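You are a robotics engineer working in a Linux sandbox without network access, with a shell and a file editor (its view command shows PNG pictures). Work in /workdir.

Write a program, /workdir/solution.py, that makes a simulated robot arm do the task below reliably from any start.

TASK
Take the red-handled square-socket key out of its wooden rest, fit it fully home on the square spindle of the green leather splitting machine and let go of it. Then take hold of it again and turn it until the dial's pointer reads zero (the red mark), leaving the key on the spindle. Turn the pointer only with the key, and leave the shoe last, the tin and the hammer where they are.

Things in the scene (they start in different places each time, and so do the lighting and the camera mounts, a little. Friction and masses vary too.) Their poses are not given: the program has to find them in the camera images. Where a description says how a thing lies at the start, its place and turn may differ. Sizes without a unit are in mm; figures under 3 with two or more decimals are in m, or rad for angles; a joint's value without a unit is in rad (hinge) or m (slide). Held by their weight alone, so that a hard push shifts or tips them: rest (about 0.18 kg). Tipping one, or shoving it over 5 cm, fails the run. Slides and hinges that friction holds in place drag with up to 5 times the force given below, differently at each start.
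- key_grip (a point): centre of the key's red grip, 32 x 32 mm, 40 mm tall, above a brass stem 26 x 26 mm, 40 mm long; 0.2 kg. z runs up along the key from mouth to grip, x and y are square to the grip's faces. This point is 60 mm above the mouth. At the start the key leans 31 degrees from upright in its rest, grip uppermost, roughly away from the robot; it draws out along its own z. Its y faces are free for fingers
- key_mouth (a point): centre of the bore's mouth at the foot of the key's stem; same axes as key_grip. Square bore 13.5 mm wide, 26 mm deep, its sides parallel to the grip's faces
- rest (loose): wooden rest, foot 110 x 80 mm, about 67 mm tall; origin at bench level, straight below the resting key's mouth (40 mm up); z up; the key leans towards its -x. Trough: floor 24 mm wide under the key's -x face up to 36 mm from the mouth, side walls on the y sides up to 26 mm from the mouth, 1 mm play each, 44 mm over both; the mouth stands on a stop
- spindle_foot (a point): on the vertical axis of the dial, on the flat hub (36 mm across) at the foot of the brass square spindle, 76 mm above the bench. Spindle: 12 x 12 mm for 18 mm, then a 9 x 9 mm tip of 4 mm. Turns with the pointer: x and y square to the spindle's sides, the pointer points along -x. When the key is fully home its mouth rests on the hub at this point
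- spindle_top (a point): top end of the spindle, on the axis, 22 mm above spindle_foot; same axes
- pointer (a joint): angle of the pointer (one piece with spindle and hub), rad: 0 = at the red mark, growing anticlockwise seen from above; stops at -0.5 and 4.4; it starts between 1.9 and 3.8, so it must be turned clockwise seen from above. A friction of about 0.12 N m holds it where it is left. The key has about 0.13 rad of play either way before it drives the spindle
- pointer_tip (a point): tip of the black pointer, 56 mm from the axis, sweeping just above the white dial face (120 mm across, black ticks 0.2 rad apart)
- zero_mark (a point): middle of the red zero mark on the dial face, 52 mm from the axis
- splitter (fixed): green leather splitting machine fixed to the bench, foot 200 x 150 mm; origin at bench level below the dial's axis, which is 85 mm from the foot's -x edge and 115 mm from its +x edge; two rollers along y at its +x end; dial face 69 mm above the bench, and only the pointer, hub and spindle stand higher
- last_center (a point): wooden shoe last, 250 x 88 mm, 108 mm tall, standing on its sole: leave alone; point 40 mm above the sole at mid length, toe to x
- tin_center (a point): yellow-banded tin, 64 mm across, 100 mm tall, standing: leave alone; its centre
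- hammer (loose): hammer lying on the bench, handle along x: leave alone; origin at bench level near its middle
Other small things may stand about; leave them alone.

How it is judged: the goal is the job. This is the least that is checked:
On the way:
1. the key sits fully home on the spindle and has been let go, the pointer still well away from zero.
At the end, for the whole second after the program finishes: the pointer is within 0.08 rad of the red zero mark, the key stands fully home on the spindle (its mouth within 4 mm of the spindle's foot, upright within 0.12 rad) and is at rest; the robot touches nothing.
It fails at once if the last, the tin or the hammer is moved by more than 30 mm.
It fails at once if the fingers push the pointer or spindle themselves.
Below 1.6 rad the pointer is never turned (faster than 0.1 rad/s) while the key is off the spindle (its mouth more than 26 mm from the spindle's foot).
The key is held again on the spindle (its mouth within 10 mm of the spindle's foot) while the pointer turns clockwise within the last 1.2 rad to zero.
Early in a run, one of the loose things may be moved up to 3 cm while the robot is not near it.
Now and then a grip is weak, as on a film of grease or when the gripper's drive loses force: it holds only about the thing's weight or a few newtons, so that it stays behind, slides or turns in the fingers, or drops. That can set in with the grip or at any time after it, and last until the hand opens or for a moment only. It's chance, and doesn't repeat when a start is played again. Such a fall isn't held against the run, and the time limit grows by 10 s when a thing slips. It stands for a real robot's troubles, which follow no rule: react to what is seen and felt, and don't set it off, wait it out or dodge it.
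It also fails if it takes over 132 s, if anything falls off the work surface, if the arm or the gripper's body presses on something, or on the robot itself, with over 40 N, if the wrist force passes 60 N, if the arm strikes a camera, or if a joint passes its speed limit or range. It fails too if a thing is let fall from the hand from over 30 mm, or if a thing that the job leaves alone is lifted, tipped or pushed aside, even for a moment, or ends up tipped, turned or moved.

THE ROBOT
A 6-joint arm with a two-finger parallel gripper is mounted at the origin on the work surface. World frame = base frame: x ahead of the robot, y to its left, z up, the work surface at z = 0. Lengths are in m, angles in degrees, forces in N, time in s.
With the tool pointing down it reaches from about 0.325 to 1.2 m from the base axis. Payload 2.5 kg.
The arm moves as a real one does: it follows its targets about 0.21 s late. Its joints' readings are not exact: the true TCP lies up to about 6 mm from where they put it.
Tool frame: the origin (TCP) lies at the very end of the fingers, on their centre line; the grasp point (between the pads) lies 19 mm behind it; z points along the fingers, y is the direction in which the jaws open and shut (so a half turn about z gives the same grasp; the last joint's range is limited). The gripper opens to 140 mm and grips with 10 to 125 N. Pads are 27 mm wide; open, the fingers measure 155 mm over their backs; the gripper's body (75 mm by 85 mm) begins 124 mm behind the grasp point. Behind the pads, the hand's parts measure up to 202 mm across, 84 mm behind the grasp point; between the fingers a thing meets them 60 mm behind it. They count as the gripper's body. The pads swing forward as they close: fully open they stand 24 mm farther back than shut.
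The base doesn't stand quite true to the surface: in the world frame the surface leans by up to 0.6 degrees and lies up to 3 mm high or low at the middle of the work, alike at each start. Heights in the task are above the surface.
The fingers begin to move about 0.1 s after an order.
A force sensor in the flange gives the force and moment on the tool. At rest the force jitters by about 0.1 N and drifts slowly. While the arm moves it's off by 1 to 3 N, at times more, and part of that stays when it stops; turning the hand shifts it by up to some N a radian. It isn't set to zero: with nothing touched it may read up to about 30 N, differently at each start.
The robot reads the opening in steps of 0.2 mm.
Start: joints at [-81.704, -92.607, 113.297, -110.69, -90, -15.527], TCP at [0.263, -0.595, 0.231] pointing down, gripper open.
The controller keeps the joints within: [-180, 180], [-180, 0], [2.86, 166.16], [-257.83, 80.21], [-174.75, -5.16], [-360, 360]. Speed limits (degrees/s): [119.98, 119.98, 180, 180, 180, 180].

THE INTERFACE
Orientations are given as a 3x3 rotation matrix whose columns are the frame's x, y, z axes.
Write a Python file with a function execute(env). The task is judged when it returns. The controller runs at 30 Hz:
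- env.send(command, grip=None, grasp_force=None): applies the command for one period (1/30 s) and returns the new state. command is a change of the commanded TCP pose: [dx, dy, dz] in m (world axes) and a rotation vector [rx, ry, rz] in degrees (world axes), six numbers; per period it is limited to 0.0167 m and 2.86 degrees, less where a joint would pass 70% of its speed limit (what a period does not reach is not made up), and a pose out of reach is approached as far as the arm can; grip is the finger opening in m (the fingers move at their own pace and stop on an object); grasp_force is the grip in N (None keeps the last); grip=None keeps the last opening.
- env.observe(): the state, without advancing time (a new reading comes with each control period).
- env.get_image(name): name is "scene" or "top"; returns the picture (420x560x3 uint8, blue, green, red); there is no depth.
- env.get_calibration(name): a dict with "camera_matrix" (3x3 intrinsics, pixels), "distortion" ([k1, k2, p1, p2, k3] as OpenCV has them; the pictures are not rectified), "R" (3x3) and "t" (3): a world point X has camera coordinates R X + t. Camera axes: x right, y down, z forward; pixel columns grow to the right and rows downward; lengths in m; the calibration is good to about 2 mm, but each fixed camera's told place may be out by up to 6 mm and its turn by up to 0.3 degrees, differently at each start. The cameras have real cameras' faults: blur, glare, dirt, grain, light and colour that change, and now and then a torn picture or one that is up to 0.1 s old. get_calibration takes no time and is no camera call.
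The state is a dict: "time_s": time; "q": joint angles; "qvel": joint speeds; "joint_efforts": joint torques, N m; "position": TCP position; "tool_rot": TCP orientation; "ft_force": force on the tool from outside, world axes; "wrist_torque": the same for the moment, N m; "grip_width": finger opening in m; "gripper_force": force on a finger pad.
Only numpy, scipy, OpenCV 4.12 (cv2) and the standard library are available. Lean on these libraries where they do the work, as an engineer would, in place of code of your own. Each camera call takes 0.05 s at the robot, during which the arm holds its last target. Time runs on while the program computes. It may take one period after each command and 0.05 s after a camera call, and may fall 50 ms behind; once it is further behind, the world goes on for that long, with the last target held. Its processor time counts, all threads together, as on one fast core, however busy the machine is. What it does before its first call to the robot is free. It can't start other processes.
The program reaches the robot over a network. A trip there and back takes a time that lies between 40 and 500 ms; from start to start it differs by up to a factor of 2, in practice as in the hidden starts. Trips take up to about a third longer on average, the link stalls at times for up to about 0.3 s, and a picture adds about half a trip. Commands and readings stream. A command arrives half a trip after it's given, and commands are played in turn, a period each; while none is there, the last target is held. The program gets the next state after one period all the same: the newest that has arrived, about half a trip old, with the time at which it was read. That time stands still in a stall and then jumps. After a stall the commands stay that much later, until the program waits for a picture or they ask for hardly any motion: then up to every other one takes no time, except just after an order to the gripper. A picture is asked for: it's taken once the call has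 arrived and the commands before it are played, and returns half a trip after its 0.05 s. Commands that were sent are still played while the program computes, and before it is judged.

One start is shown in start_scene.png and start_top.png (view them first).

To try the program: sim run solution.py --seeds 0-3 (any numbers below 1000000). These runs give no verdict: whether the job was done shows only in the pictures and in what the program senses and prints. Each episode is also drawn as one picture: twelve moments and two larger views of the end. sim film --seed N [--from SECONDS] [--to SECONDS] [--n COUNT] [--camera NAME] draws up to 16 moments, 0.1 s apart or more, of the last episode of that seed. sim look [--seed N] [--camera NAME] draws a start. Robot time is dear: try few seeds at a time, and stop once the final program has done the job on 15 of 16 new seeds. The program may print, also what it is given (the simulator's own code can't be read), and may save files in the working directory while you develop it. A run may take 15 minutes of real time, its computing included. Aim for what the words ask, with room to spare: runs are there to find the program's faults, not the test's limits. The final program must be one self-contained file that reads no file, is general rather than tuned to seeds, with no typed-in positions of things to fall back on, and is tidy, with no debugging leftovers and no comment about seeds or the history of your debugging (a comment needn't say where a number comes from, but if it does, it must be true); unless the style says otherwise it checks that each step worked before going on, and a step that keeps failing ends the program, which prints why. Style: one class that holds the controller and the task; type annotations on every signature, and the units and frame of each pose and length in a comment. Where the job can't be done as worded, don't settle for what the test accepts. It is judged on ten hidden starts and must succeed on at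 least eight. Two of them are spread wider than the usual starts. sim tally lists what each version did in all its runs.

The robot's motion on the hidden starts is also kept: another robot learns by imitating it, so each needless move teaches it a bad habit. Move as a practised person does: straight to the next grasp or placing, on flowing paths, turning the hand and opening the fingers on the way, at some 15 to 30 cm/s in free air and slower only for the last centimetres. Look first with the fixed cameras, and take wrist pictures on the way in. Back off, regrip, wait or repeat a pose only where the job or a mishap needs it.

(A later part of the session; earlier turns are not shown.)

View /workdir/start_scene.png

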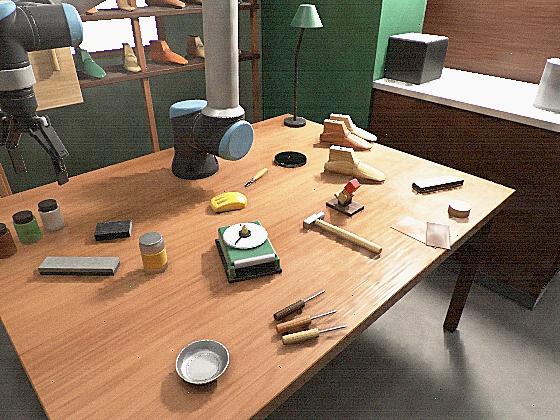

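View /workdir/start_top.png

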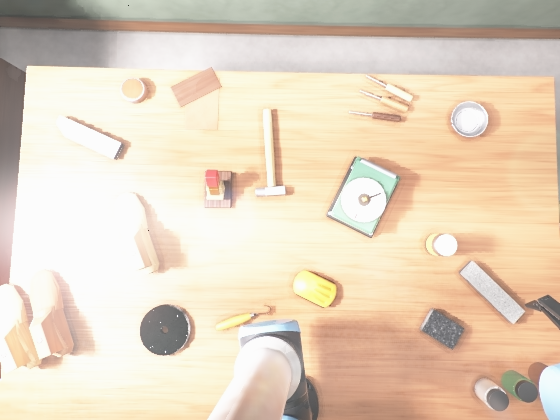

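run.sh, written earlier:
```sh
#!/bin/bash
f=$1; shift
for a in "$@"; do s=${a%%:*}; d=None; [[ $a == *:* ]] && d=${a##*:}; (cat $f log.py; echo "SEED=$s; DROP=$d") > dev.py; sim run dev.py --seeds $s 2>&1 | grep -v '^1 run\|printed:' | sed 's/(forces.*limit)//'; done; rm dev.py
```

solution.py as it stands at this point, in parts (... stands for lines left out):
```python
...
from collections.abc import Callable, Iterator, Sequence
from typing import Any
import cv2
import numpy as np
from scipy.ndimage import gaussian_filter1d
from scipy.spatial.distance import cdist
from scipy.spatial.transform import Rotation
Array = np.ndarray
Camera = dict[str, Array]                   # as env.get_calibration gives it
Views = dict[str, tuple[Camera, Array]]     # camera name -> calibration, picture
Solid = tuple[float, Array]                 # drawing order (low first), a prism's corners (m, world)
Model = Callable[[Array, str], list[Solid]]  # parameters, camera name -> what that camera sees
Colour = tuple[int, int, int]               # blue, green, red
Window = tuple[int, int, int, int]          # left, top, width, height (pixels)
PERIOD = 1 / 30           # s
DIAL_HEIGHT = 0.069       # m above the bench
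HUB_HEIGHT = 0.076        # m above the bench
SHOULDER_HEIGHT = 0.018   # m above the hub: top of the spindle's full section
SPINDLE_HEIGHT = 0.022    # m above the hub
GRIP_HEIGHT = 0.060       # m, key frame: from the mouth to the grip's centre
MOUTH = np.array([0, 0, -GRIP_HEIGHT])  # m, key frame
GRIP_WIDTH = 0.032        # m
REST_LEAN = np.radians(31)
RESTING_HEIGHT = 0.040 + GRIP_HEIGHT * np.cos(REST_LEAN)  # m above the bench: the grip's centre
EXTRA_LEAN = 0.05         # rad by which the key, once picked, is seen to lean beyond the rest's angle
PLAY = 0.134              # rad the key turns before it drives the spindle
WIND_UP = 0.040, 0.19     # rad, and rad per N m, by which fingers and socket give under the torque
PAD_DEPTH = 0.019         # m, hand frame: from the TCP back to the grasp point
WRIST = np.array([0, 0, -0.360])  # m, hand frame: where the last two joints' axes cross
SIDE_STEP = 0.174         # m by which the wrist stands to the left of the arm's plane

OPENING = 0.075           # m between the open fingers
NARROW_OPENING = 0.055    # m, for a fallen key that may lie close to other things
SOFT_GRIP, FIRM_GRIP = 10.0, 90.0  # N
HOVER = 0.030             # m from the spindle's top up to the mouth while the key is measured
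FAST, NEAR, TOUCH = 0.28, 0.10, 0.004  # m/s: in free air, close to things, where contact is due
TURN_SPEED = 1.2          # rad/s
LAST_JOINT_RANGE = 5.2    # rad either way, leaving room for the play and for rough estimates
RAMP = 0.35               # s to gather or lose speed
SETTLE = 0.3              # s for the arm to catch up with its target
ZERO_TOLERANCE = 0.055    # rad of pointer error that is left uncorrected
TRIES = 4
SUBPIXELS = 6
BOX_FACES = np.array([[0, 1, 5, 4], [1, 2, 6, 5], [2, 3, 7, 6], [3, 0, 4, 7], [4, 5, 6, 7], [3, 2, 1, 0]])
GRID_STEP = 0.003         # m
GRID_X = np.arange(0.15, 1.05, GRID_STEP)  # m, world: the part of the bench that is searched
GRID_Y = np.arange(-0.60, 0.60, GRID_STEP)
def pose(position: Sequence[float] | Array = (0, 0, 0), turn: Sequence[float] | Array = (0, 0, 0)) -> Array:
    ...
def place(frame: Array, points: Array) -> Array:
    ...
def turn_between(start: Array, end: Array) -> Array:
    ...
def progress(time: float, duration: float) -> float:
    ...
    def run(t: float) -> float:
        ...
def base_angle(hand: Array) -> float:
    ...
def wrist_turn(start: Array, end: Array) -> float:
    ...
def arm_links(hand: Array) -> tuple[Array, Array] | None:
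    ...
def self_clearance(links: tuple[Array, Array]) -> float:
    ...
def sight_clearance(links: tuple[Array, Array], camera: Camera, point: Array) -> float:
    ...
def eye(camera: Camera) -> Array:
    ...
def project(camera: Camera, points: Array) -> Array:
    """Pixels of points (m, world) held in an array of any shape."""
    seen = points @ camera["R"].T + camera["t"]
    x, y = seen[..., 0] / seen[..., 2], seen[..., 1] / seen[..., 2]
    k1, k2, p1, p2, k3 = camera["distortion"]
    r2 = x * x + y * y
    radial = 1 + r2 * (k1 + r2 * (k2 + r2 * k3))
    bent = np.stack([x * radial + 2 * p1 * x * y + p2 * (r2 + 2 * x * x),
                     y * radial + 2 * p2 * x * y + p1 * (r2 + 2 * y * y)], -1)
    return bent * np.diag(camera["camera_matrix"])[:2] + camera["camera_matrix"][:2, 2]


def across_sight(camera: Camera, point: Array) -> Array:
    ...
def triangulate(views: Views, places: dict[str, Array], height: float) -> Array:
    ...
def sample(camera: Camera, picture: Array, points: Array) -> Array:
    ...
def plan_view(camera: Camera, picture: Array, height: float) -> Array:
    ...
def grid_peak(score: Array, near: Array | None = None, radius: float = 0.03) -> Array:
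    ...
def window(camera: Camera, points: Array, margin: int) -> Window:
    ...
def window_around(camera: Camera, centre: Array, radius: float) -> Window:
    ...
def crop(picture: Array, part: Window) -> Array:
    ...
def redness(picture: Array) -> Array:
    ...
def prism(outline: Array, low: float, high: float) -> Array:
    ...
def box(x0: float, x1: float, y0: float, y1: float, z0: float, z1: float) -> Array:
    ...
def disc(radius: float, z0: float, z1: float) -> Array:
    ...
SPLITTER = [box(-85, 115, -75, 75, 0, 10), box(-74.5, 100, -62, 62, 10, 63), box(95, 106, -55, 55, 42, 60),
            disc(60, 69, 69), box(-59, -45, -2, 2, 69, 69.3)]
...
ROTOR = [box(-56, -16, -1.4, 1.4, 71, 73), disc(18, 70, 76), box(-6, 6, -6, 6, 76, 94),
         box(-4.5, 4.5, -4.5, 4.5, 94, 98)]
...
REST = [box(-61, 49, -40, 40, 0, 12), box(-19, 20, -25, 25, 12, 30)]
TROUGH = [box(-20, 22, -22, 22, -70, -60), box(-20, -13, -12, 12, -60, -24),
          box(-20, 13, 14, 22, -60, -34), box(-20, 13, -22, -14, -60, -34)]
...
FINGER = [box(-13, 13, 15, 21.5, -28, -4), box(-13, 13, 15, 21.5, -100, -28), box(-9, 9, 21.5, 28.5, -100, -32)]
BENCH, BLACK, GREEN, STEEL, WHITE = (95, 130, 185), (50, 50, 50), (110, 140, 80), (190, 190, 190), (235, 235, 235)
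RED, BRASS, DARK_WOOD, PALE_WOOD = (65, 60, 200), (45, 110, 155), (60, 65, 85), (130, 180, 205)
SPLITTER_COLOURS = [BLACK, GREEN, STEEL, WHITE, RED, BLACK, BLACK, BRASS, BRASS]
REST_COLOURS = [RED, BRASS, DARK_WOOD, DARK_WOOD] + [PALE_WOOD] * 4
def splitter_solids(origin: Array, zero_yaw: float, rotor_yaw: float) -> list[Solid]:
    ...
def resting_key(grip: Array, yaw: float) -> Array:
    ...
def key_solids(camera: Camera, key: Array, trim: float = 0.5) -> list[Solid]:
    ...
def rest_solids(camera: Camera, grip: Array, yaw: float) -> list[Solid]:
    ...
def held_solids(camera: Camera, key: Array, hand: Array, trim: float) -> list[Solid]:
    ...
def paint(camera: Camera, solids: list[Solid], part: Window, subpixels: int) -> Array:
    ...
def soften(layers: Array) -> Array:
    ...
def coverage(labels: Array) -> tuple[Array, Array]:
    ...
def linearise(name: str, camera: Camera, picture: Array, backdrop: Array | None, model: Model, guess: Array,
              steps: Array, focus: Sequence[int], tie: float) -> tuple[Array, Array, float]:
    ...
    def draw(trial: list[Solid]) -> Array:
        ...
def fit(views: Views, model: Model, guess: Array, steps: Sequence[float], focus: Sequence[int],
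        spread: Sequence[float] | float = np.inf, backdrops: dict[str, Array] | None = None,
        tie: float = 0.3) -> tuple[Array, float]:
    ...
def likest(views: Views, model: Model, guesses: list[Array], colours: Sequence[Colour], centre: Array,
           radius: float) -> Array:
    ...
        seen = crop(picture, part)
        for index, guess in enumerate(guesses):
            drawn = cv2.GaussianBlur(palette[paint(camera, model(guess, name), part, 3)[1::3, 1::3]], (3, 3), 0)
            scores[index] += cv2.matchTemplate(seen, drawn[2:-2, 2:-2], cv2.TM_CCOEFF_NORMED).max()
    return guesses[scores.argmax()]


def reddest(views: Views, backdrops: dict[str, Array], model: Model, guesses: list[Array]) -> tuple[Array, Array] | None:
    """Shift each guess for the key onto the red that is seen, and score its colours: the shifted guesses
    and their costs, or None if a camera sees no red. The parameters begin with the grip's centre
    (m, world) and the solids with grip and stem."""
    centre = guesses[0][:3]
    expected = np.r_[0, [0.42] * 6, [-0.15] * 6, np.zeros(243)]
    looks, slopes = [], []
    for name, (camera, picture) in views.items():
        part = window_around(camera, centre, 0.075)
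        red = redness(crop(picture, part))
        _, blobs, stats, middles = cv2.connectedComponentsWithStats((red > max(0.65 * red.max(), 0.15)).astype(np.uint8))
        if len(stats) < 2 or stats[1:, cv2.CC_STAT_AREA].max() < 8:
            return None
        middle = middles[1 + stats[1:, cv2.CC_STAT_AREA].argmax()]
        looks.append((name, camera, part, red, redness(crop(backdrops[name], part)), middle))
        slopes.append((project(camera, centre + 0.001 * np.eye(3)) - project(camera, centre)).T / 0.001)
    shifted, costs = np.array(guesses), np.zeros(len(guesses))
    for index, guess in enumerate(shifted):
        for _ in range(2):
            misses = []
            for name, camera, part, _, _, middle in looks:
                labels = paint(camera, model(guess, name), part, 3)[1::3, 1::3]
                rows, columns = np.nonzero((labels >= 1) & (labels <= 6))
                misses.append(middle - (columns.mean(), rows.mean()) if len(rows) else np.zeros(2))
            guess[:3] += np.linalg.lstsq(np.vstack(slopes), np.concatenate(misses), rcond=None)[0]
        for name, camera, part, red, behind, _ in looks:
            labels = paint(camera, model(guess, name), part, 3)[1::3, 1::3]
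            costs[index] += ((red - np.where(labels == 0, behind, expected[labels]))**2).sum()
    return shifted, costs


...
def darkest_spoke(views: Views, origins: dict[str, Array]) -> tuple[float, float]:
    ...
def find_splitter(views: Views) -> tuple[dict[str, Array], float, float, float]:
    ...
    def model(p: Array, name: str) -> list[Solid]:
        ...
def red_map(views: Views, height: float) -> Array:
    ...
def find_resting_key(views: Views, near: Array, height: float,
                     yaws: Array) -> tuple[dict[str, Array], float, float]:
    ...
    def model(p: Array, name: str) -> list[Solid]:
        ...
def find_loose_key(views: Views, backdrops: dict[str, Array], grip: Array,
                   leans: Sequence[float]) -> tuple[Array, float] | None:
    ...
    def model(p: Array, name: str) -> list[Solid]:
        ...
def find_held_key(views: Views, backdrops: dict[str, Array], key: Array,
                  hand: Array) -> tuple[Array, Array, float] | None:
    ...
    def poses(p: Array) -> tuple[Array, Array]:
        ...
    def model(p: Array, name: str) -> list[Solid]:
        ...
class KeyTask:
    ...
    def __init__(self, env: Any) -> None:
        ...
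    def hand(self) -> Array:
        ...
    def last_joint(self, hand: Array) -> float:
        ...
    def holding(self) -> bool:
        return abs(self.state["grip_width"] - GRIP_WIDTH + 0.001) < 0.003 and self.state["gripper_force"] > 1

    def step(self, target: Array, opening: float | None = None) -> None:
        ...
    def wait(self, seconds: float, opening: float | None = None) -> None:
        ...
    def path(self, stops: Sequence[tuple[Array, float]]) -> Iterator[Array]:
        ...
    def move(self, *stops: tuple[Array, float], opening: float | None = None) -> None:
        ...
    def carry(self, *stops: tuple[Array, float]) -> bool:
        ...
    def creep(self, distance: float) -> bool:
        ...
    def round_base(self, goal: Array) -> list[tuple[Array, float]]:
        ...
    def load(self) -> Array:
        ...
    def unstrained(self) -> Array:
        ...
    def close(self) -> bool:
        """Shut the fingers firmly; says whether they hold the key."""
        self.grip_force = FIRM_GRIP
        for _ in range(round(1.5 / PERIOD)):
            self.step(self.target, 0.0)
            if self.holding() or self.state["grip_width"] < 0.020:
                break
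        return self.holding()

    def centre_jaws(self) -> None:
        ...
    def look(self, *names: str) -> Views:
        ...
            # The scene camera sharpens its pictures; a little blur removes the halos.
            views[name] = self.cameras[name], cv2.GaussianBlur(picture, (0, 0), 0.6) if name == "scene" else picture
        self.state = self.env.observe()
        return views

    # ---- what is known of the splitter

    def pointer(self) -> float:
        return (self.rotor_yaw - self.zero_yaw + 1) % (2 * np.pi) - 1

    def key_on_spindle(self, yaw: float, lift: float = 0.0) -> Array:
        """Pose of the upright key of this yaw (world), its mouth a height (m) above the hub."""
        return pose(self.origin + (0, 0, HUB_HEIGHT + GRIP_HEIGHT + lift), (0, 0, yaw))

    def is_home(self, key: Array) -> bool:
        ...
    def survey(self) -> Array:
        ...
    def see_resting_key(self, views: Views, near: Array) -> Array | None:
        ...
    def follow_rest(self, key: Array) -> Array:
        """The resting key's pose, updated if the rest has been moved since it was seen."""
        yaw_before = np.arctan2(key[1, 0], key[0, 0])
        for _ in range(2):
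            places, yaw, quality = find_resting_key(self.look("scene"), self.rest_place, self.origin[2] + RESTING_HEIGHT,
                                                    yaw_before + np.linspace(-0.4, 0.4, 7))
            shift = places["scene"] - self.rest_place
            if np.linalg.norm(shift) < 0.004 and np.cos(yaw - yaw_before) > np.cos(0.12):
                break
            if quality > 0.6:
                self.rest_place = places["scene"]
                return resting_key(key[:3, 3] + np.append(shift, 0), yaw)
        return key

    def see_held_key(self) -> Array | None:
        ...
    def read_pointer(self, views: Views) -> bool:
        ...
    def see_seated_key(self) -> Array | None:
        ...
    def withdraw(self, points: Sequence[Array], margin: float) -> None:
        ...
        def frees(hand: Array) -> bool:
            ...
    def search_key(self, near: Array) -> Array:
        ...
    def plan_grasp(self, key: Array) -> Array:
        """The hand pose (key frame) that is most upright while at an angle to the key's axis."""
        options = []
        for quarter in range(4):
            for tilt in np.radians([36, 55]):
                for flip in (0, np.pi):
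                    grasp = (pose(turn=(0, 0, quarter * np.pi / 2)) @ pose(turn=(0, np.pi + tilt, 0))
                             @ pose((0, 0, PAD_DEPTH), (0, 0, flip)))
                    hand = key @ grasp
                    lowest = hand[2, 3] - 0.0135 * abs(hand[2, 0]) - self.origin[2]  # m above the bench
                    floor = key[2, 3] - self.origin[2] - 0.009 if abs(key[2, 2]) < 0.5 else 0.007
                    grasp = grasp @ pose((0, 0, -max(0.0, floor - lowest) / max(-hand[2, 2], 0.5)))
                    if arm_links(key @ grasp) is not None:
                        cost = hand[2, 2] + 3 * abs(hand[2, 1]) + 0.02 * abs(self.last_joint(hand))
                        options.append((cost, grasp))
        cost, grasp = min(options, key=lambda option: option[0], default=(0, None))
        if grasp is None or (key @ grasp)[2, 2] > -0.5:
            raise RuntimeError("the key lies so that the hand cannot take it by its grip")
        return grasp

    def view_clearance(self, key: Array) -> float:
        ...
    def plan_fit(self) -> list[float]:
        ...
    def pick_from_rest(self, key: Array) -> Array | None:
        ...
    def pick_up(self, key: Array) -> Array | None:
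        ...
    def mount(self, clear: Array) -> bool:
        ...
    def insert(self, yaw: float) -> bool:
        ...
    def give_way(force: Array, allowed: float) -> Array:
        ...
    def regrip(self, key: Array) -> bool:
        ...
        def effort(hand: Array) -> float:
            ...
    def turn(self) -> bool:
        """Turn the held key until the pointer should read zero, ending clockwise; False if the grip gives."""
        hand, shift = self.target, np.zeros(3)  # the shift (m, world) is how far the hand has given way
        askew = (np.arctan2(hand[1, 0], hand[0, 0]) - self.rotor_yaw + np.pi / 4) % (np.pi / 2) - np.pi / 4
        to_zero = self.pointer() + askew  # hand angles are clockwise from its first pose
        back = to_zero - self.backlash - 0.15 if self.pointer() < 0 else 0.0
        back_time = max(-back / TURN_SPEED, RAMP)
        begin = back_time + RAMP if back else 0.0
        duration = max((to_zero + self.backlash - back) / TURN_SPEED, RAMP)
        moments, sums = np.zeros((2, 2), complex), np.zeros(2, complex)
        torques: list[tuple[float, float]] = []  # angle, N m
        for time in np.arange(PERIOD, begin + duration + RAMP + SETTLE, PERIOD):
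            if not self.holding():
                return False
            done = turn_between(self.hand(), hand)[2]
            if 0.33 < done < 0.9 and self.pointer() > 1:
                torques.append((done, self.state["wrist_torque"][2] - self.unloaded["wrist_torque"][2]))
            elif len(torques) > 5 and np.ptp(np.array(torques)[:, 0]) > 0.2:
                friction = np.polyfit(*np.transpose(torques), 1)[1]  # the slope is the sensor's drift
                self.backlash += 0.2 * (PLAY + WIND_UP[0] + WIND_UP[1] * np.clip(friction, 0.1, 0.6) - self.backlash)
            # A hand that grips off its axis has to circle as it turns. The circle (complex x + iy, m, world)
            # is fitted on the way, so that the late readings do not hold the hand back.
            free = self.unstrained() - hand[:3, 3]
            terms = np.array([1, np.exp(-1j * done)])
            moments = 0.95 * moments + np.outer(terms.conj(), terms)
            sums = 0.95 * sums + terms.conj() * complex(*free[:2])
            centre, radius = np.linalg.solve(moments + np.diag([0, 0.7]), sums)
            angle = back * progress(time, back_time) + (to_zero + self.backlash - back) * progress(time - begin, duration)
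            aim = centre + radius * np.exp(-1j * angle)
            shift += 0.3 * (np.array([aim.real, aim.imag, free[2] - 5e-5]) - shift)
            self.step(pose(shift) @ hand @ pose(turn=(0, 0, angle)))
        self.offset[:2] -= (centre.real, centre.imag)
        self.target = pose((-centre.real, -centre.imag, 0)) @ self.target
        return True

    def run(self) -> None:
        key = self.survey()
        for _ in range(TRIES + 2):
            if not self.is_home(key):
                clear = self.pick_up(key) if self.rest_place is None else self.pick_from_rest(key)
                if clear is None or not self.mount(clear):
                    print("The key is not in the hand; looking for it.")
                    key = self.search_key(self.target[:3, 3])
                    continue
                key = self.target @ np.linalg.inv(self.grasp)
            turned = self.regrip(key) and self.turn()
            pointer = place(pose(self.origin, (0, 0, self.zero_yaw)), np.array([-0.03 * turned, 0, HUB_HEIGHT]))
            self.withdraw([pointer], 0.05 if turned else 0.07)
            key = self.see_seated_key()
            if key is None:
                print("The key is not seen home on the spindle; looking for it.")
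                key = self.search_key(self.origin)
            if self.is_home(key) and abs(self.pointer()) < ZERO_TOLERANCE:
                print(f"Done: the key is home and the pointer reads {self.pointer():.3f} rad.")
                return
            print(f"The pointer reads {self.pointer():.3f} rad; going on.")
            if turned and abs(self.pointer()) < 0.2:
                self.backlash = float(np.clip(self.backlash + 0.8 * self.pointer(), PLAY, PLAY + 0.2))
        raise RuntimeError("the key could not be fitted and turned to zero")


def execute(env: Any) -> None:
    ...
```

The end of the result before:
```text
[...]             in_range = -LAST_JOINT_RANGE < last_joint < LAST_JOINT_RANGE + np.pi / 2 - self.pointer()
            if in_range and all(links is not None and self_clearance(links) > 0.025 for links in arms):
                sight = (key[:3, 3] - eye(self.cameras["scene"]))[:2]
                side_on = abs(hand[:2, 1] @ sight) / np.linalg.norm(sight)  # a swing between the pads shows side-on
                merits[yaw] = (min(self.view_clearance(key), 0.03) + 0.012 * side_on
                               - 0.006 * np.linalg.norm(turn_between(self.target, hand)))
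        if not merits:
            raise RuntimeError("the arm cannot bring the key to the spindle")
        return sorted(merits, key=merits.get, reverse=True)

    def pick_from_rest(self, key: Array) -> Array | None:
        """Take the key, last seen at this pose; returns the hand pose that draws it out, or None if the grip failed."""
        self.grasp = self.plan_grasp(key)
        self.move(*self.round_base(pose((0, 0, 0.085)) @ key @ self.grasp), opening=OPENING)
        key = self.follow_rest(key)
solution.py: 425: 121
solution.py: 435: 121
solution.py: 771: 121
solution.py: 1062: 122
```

```bash
cd /workdir; python3 - <<'E'
s=open('solution.py').read()
def rep(a,b):
    global s
    assert a in s,a
    s=s.replace(a,b)
rep("""        return abs(self.state["grip_width"] - GRIP_WIDTH + 0.001) < 0.003 and self.state["gripper_force"] > 1""",
'''        """Whether the shut fingers stand as far apart as on the key's grip, which the pads sink into a little."""
        return GRIP_WIDTH - 0.006 < self.state["grip_width"] < GRIP_WIDTH + 0.002''')
rep("""            if self.holding() or self.state["grip_width"] < 0.020:""","""            if (self.holding() and self.state["gripper_force"] > 5) or self.state["grip_width"] < 0.020:""")
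rep("""                        cost = hand[2, 2] + 3 * abs(hand[2, 1]) + 0.02 * abs(self.last_joint(hand))
                        options.append((cost, grasp))""","""                        wound = abs(self.last_joint(hand) + 0.7)  # leave the last joint room for the turn to come
                        options.append((hand[2, 2] + 3 * abs(hand[2, 1]) + 0.02 * wound, grasp))""")
rep("        cost, grasp = min(options","        _, grasp = min(options")
rep("def reddest(views: Views, backdrops: dict[str, Array], model: Model, guesses: list[Array]) ->","def reddest(views: Views, backdrops: dict[str, Array], model: Model,\n            guesses: list[Array]) ->")
rep("""        _, blobs, stats, middles = cv2.connectedComponentsWithStats((red > max(0.65 * red.max(), 0.15)).astype(np.uint8))""","""        _, _, stats, middles = cv2.connectedComponentsWithStats((red > max(0.65 * red.max(), 0.15)).astype(np.uint8))""")
rep("""        for _ in range(2):
            places, yaw, quality = find_resting_key(self.look("scene"), self.rest_place, self.origin[2] + RESTING_HEIGHT,
                                                    yaw_before + np.linspace(-0.4, 0.4, 7))""","""        height, yaws = self.origin[2] + RESTING_HEIGHT, yaw_before + np.linspace(-0.4, 0.4, 7)
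        for _ in range(2):
            places, yaw, quality = find_resting_key(self.look("scene"), self.rest_place, height, yaws)""")
rep("""            angle = back * progress(time, back_time) + (to_zero + self.backlash - back) * progress(time - begin, duration)""","""            forth = to_zero + self.backlash - back
            angle = back * progress(time, back_time) + forth * progress(time - begin, duration)""")
rep('''held in an array of any shape."""''','''held in an array of any shape; OpenCV's lens model, without its Jacobian."""''')
rep("    def pointer(self) -> float:\n",'    def pointer(self) -> float:\n        """The pointer\'s angle (rad, anticlockwise from the red mark) as last seen."""\n')
rep("    def run(self) -> None:\n",'    def run(self) -> None:\n        """Do the task, taking it up again wherever a mishap has left the key."""\n')
open('solution.py','w').write(s)
import ast,collections
t=ast.parse(s);F=[n for n in ast.walk(t) if isinstance(n,ast.FunctionDef)]
print([f.name for f in F if f.returns is None or any(a.annotation is None and a.arg!='self' for a in f.args.args)],[k for k,v in collections.Counter(f.name for f in F).items() if v>1])
names=collections.Counter([n.id for n in ast.walk(t) if isinstance(n,ast.Name)]+[n.attr for n in ast.walk(t) if isinstance(n,ast.Attribute)])
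print('unused',[f.name for f in F if not names[f.name]],[k for k,v in names.items() if k.isupper() and v==1])
E
awk 'length>120{print FNR}' solution.py; wc -l solution.py; sed -n '/def pick_from_rest/,$p' solution.py;  for i in 0 1 2 3; do OMP_NUM_THREADS=1 python3 k2.py $i > o$i & done; wait; cat o0 o1 o2 o3
```

```bash
cd /workdir; sim run solution.py --seeds 200-207 | sed 's/(forces.*limit)//' | grep -v printed:
```

```text
[] ['run', 'model']
unused ['execute', '__init__'] ['LUT', 'INTER_LINEAR', 'BORDER_REPLICATE', 'MORPH_ELLIPSE', 'INTER_AREA']
1106 solution.py
    def pick_from_rest(self, key: Array) -> Array | None:
        """Take the key, last seen at this pose; returns the hand pose that draws it out, or None if the grip failed."""
        self.grasp = self.plan_grasp(key)
        self.move(*self.round_base(pose((0, 0, 0.085)) @ key @ self.grasp), opening=OPENING)
        key = self.follow_rest(key)
        hand = key @ self.grasp
        self.move((hand @ pose((0, 0, -0.045)), 0.16), (hand, NEAR))
        self.wait(0.1)
        self.grasp = pose(turn=(0, EXTRA_LEAN, 0)) @ self.grasp
        return pose(0.07 * key[:3, 2]) @ hand if self.close() else None

    def pick_up(self, key: Array) -> Array | None:
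        """Take the fallen key at this pose; returns the hand pose that lifts it clear, or None if the grip failed."""
        self.grasp = pose((0, 0, -0.012 * self.blocked)) @ self.plan_grasp(key)
        hand = key @ self.grasp
        ready = hand @ pose((0, 0, -0.040))
        self.move(*self.round_base(pose((0, 0, 0.07)) @ ready), (ready, NEAR), opening=NARROW_OPENING)
        self.wait(2 * SETTLE)
        if not self.creep(0.040):
            self.move((ready, NEAR))
            if self.blocked:
                raise RuntimeError("the key has fallen where the fingers cannot get beside it")
            self.blocked = True
            return None
        self.blocked = False
        return pose((0, 0, max(0.04, 0.17 - key[2, 3]))) @ hand if self.close() else None

    def mount(self, clear: Array) -> bool:
        """Carry the key, by way of this hand pose, to the spindle and fit it home; False if it left the hand."""
        legs, yaws, measured = [(clear, 0.12)], self.plan_fit(), False
        for attempt in range(TRIES + 2):
            hover = self.key_on_spindle(yaws[0], SPINDLE_HEIGHT + HOVER)
            if not self.carry(*legs, (hover @ self.grasp, FAST)):
                return False
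            self.wait(SETTLE)
            legs = []
            if not measured or self.view_clearance(hover) > 0.01:
                key = self.see_held_key()
                if not self.holding():
                    return False
                if key is None and not measured:
                    print("The key is not seen clearly in the hand; trying another side.")
                    yaws = yaws[1:] + yaws[:1]
                    continue
                measured = True
                if key is not None and np.linalg.norm(turn_between(key, hover)) > 0.1:
                    print("The key has swung in the fingers; setting it upright.")
                    yaws = self.plan_fit()
                    continue
            if self.insert(yaws[0]):
                return True
            key = self.see_held_key() if self.holding() else None
            if not self.holding():
                return False
            if key is not None and self.is_home(key):
                return True
            print("The key did not go home; lifting it to try again.")
            legs = [(pose((0, 0, 0.03)) @ self.target, 0.06)]
            if attempt >= 1:
                yaws = yaws[1:] + yaws[:1]
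        raise RuntimeError("the key will not go onto the spindle")

    def insert(self, yaw: float) -> bool:
        """Lower the measured key onto the spindle at this yaw (world), feeling for the bore if it catches."""
        home = self.key_on_spindle(yaw) @ self.grasp
        unloaded = self.state["ft_force"]
        height = SPINDLE_HEIGHT + 0.003  # m above the hub: the mouth as commanded
        self.move((pose((0, 0, height)) @ home, 0.06))
        side, centre, freed = np.zeros((3, 2))  # m, world, from the axis: command, search's centre, where it came free
        ledge, searched = np.inf, 0.0           # m above the hub at which it is caught; s of search there
        pressed: list[float] = []               # m above the hub: measured heights while in contact
        for _ in range(round(20 / PERIOD)):
            force = self.state["ft_force"] - unloaded
            at = self.hand()[:3, 3] - home[:3, 3]  # m, world: the mouth from the spindle's foot
            if not self.holding() or at[2] < -0.005:
                return False
            entered = at[2] < SHOULDER_HEIGHT - 0.0035
            if force[2] < 3.5:
                if pressed and searched > 0.2:
                    freed = at[:2] + 0.0006 * (at[:2] - centre) / (np.linalg.norm(at[:2] - centre) + 1e-4)
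                pressed = []
                freed = freed + self.give_way(force, 2.5)
                aim = freed
                if entered and height > 0.003:
                    height = max(height - 0.025 * PERIOD, 0.003)
                else:
                    height = min(height, max(height - TOUCH * PERIOD, at[2] - 0.0021))
            else:
                # A target just under the measured height presses lightly, however late the readings are.
                height = at[2] - 0.0008
                pressed.append(at[2])
                if at[2] < 0.006:
                    if len(pressed) >= 10 and np.ptp(pressed[-10:]) < 0.0003:
                        self.offset[:2] -= side
                        self.target = pose((*-side, 0)) @ self.target
                        return True
                    aim = side
                else:
                    if at[2] < ledge - 0.0025:
                        ledge, searched, centre = at[2], 0.0, side
                    searched += PERIOD
                    angle = np.sqrt(70 * max(0.0, searched - 0.2))  # a spiral of 1.1 mm pitch, run at 6 mm/s
                    radius = 0.0011 * angle / (2 * np.pi)
                    if radius > 0.0035:
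                        return False
                    centre = centre + self.give_way(force, 3 + 0.4 * force[2])
                    aim = centre + radius * np.array([np.cos(angle), np.sin(angle)])
            side = side + 0.6 * (aim - side)
            self.step(pose((*side, height)) @ home)
        return False

    @staticmethod
    def give_way(force: Array, allowed: float) -> Array:
        """Sideways shift (x, y in m, world) for one period that eases a force (N, world) above an allowed size (N)."""
        size = np.linalg.norm(force[:2])
        return 0.00015 * PERIOD * force[:2] * max(0.0, size - allowed) / max(size, 1e-6)

    def regrip(self, key: Array) -> bool:
        """Let go of the seated key, at this pose, if it is held, and take it from straight above."""
        across = key[:3, np.abs(key[2, :2]).argmin()]
        options = [self.key_on_spindle(np.arctan2(across[1], across[0]) + quarter * np.pi / 2)
                   @ pose(turn=(0, np.pi, 0)) @ pose((0, 0, PAD_DEPTH - 0.002)) for quarter in range(4)]

        def effort(hand: Array) -> float:
            beyond = max(0.0, abs(self.last_joint(hand) + self.pointer()) - LAST_JOINT_RANGE)
            return float(np.linalg.norm(turn_between(self.target, hand))) + 10 * beyond

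        if self.holding():
            # The jaws have centred the hand along their own axis only: crosswise, they feel the other error.
            hand = min((hand for hand in options if abs(hand[:3, 1] @ self.target[:3, 1]) < 0.7), key=effort)
            self.wait(0.25, OPENING)
            self.move((hand, NEAR))
        else:
            hand = min(options, key=effort)
            self.move((pose((0, 0, 0.06)) @ hand, FAST), (hand, NEAR), opening=OPENING)
        self.wait(0.1)
        self.centre_jaws()
        return self.close()

    def turn(self) -> bool:
        """Turn the held key until the pointer should read zero, ending clockwise; False if the grip gives."""
        hand, shift = self.target, np.zeros(3)  # the shift (m, world) is how far the hand has given way
        askew = (np.arctan2(hand[1, 0], hand[0, 0]) - self.rotor_yaw + np.pi / 4) % (np.pi / 2) - np.pi / 4
        to_zero = self.pointer() + askew  # hand angles are clockwise from its first pose
        back = to_zero - self.backlash - 0.15 if self.pointer() < 0 else 0.0
        back_time = max(-back / TURN_SPEED, RAMP)
        begin = back_time + RAMP if back else 0.0
        duration = max((to_zero + self.backlash - back) / TURN_SPEED, RAMP)
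        moments, sums = np.zeros((2, 2), complex), np.zeros(2, complex)
        torques: list[tuple[float, float]] = []  # angle, N m
        for time in np.arange(PERIOD, begin + duration + RAMP + SETTLE, PERIOD):
            if not self.holding():
                return False
            done = turn_between(self.hand(), hand)[2]
            if 0.33 < done < 0.9 and self.pointer() > 1:
                torques.append((done, self.state["wrist_torque"][2] - self.unloaded["wrist_torque"][2]))
            elif len(torques) > 5 and np.ptp(np.array(torques)[:, 0]) > 0.2:
                friction = np.polyfit(*np.transpose(torques), 1)[1]  # the slope is the sensor's drift
                self.backlash += 0.2 * (PLAY + WIND_UP[0] + WIND_UP[1] * np.clip(friction, 0.1, 0.6) - self.backlash)
            # A hand that grips off its axis has to circle as it turns. The circle (complex x + iy, m, world)
            # is fitted on the way, so that the late readings do not hold the hand back.
            free = self.unstrained() - hand[:3, 3]
            terms = np.array([1, np.exp(-1j * done)])
            moments = 0.95 * moments + np.outer(terms.conj(), terms)
            sums = 0.95 * sums + terms.conj() * complex(*free[:2])
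            centre, radius = np.linalg.solve(moments + np.diag([0, 0.7]), sums)
            forth = to_zero + self.backlash - back
            angle = back * progress(time, back_time) + forth * progress(time - begin, duration)
            aim = centre + radius * np.exp(-1j * angle)
            shift += 0.3 * (np.array([aim.real, aim.imag, free[2] - 5e-5]) - shift)
            self.step(pose(shift) @ hand @ pose(turn=(0, 0, angle)))
        self.offset[:2] -= (centre.real, centre.imag)
        self.target = pose((-centre.real, -centre.imag, 0)) @ self.target
        return True

    def run(self) -> None:
        """Do the task, taking it up again wherever a mishap has left the key."""
        key = self.survey()
        for _ in range(TRIES + 2):
            if not self.is_home(key):
                clear = self.pick_up(key) if self.rest_place is None else self.pick_from_rest(key)
                if clear is None or not self.mount(clear):
                    print("The key is not in the hand; looking for it.")
                    key = self.search_key(self.target[:3, 3])
                    continue
                key = self.target @ np.linalg.inv(self.grasp)
            turned = self.regrip(key) and self.turn()
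            pointer = place(pose(self.origin, (0, 0, self.zero_yaw)), np.array([-0.03 * turned, 0, HUB_HEIGHT]))
            self.withdraw([pointer], 0.05 if turned else 0.07)
            key = self.see_seated_key()
            if key is None:
                print("The key is not seen home on the spindle; looking for it.")
                key = self.search_key(self.origin)
            if self.is_home(key) and abs(self.pointer()) < ZERO_TOLERANCE:
                print(f"Done: the key is home and the pointer reads {self.pointer():.3f} rad.")
                return
            print(f"The pointer reads {self.pointer():.3f} rad; going on.")
            if turned and abs(self.pointer()) < 0.2:
                self.backlash = float(np.clip(self.backlash + 0.8 * self.pointer(), PLAY, PLAY + 0.2))
        raise RuntimeError("the key could not be fitted and turned to zero")


def execute(env: Any) -> None:
    cv2.setNumThreads(1)
    try:
        KeyTask(env).run()
    except RuntimeError as error:
        print(f"Stopped: {error}.")
[ 0.4  -0.91  0.   -0.91 -0.4  -0.    0.   -0.   -1.  ]
```

```text
seed 200: ran (29.49 s, 1.45 s of it while the program computed)
  peaks : {'wrist_N': 21.96, 'joint_speed': 0.4}
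    Done: the key is home and the pointer reads 0.005 rad.
seed 201: ran (26.37 s, 1.2 s of it while the program computed)
  peaks : {'wrist_N': 17.67, 'joint_speed': 0.4}
    Done: the key is home and the pointer reads -0.025 rad.
seed 202: ran (32.41 s, 1.27 s of it while the program computed)
  peaks : {'wrist_N': 26.5, 'joint_speed': 0.46}
    Done: the key is home and the pointer reads 0.039 rad.
seed 203: ran (39.65 s, 1.34 s of it while the program computed)
  peaks : {'wrist_N': 13.26, 'joint_speed': 0.39}
    The pointer reads 0.061 rad; going on.
    Done: the key is home and the pointer reads -0.035 rad.
seed 204: ran (28.11 s, 1.43 s of it while the program computed)
  peaks : {'wrist_N': 29.87, 'joint_speed': 0.4}
    Done: the key is home and the pointer reads -0.007 rad.
seed 205: ran (31.2 s, 1.18 s of it while the program computed)
  peaks : {'wrist_N': 21.1, 'joint_speed': 0.41}
    Done: the key is home and the pointer reads -0.000 rad.
seed 206: ran (27.0 s, 1.23 s of it while the program computed)
  peaks : {'wrist_N': 23.88, 'joint_speed': 0.48}
    Done: the key is home and the pointer reads -0.006 rad.
seed 207: ran (29.84 s, 1.21 s of it while the program computed)
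  peaks : {'wrist_N': 10.26, 'joint_speed': 0.4}
    Done: the key is home and the pointer reads -0.029 rad.
seed 200 drawn, picture: /workdir/pics/film_51_200.png
seed 201 drawn, picture: /workdir/pics/film_51_201.png
seed 202 drawn, picture: /workdir/pics/film_51_202.png
seed 203 drawn, picture: /workdir/pics/film_51_203.png
seed 204 drawn, picture: /workdir/pics/film_51_204.png
seed 205 drawn, picture: /workdir/pics/film_51_205.png
seed 206 drawn, picture: /workdir/pics/film_51_206.png
seed 207 drawn, picture: /workdir/pics/film_51_207.png
8 run
```

```bash
cd /workdir; sed 's/^WIND_UP = 0.040/WIND_UP = 0.150/; s/^EXTRA_LEAN = 0.05/EXTRA_LEAN = -0.35/' solution.py > inj.py; ./run.sh inj.py 30; sed -i 's/0<=k<6:/0<=k<26:/; s/k==6 and/k==26 and/' log.py; ./run.sh solution.py 31:0; python3 a2.py 30 31; rm inj.py
```

```text
seed 30: ran (81.28 s, 2.22 s of it while the program computed)
  peaks : {'wrist_N': 25.42, 'joint_speed': 0.47}
    The key is not seen home on the spindle; looking for it.
    The pointer reads 2.632 rad; going on.
    The pointer reads -0.090 rad; going on.
    Done: the key is home and the pointer reads -0.038 rad.
seed 30 drawn, picture: /workdir/pics/film_52_30.png
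seed 31: ran (13.6 s, 1.55 s of it while the program computed)
  peaks : {'wrist_N': 8.18, 'joint_speed': 0.29}
    The key is not in the hand; looking for it.
    Stopped: the key lies so that the hand cannot take it by its grip.
seed 31 drawn, picture: /workdir/pics/film_53_31.png
seed 30 origin [507.6 151.7  -0.9]
 held: offset [ 4.4 -1.8  6.7] grasp d [-5.8  0.0 13.4] pitch -0.015 npic 2 lean az 145
 insert True 7.4s first contact 6.0 hub 5.0 side(key xy) [ 0.1 -0.0] F [ 3.3  0.3  2.0] hand side x +1
 held: offset [ 6.4  2.9 -1.8] grasp d [ 3.3 -0.0  1.8] pitch 0.063 npic 2 lean az 54
 insert True 8.2s first contact 0.1 hub 0.1 side(key xy) [ 0.0 -0.0] F [-0.6  0.3  0.1] hand side x -1
 turn: tool-frame circle 0.8 1.2 centre err [ 0.6 -0.2]
 turn: tool-frame circle -0.2 0.2 centre err [-0.0 -0.3]
seed 31 origin [ 499.2 -324.9    1.0]
```

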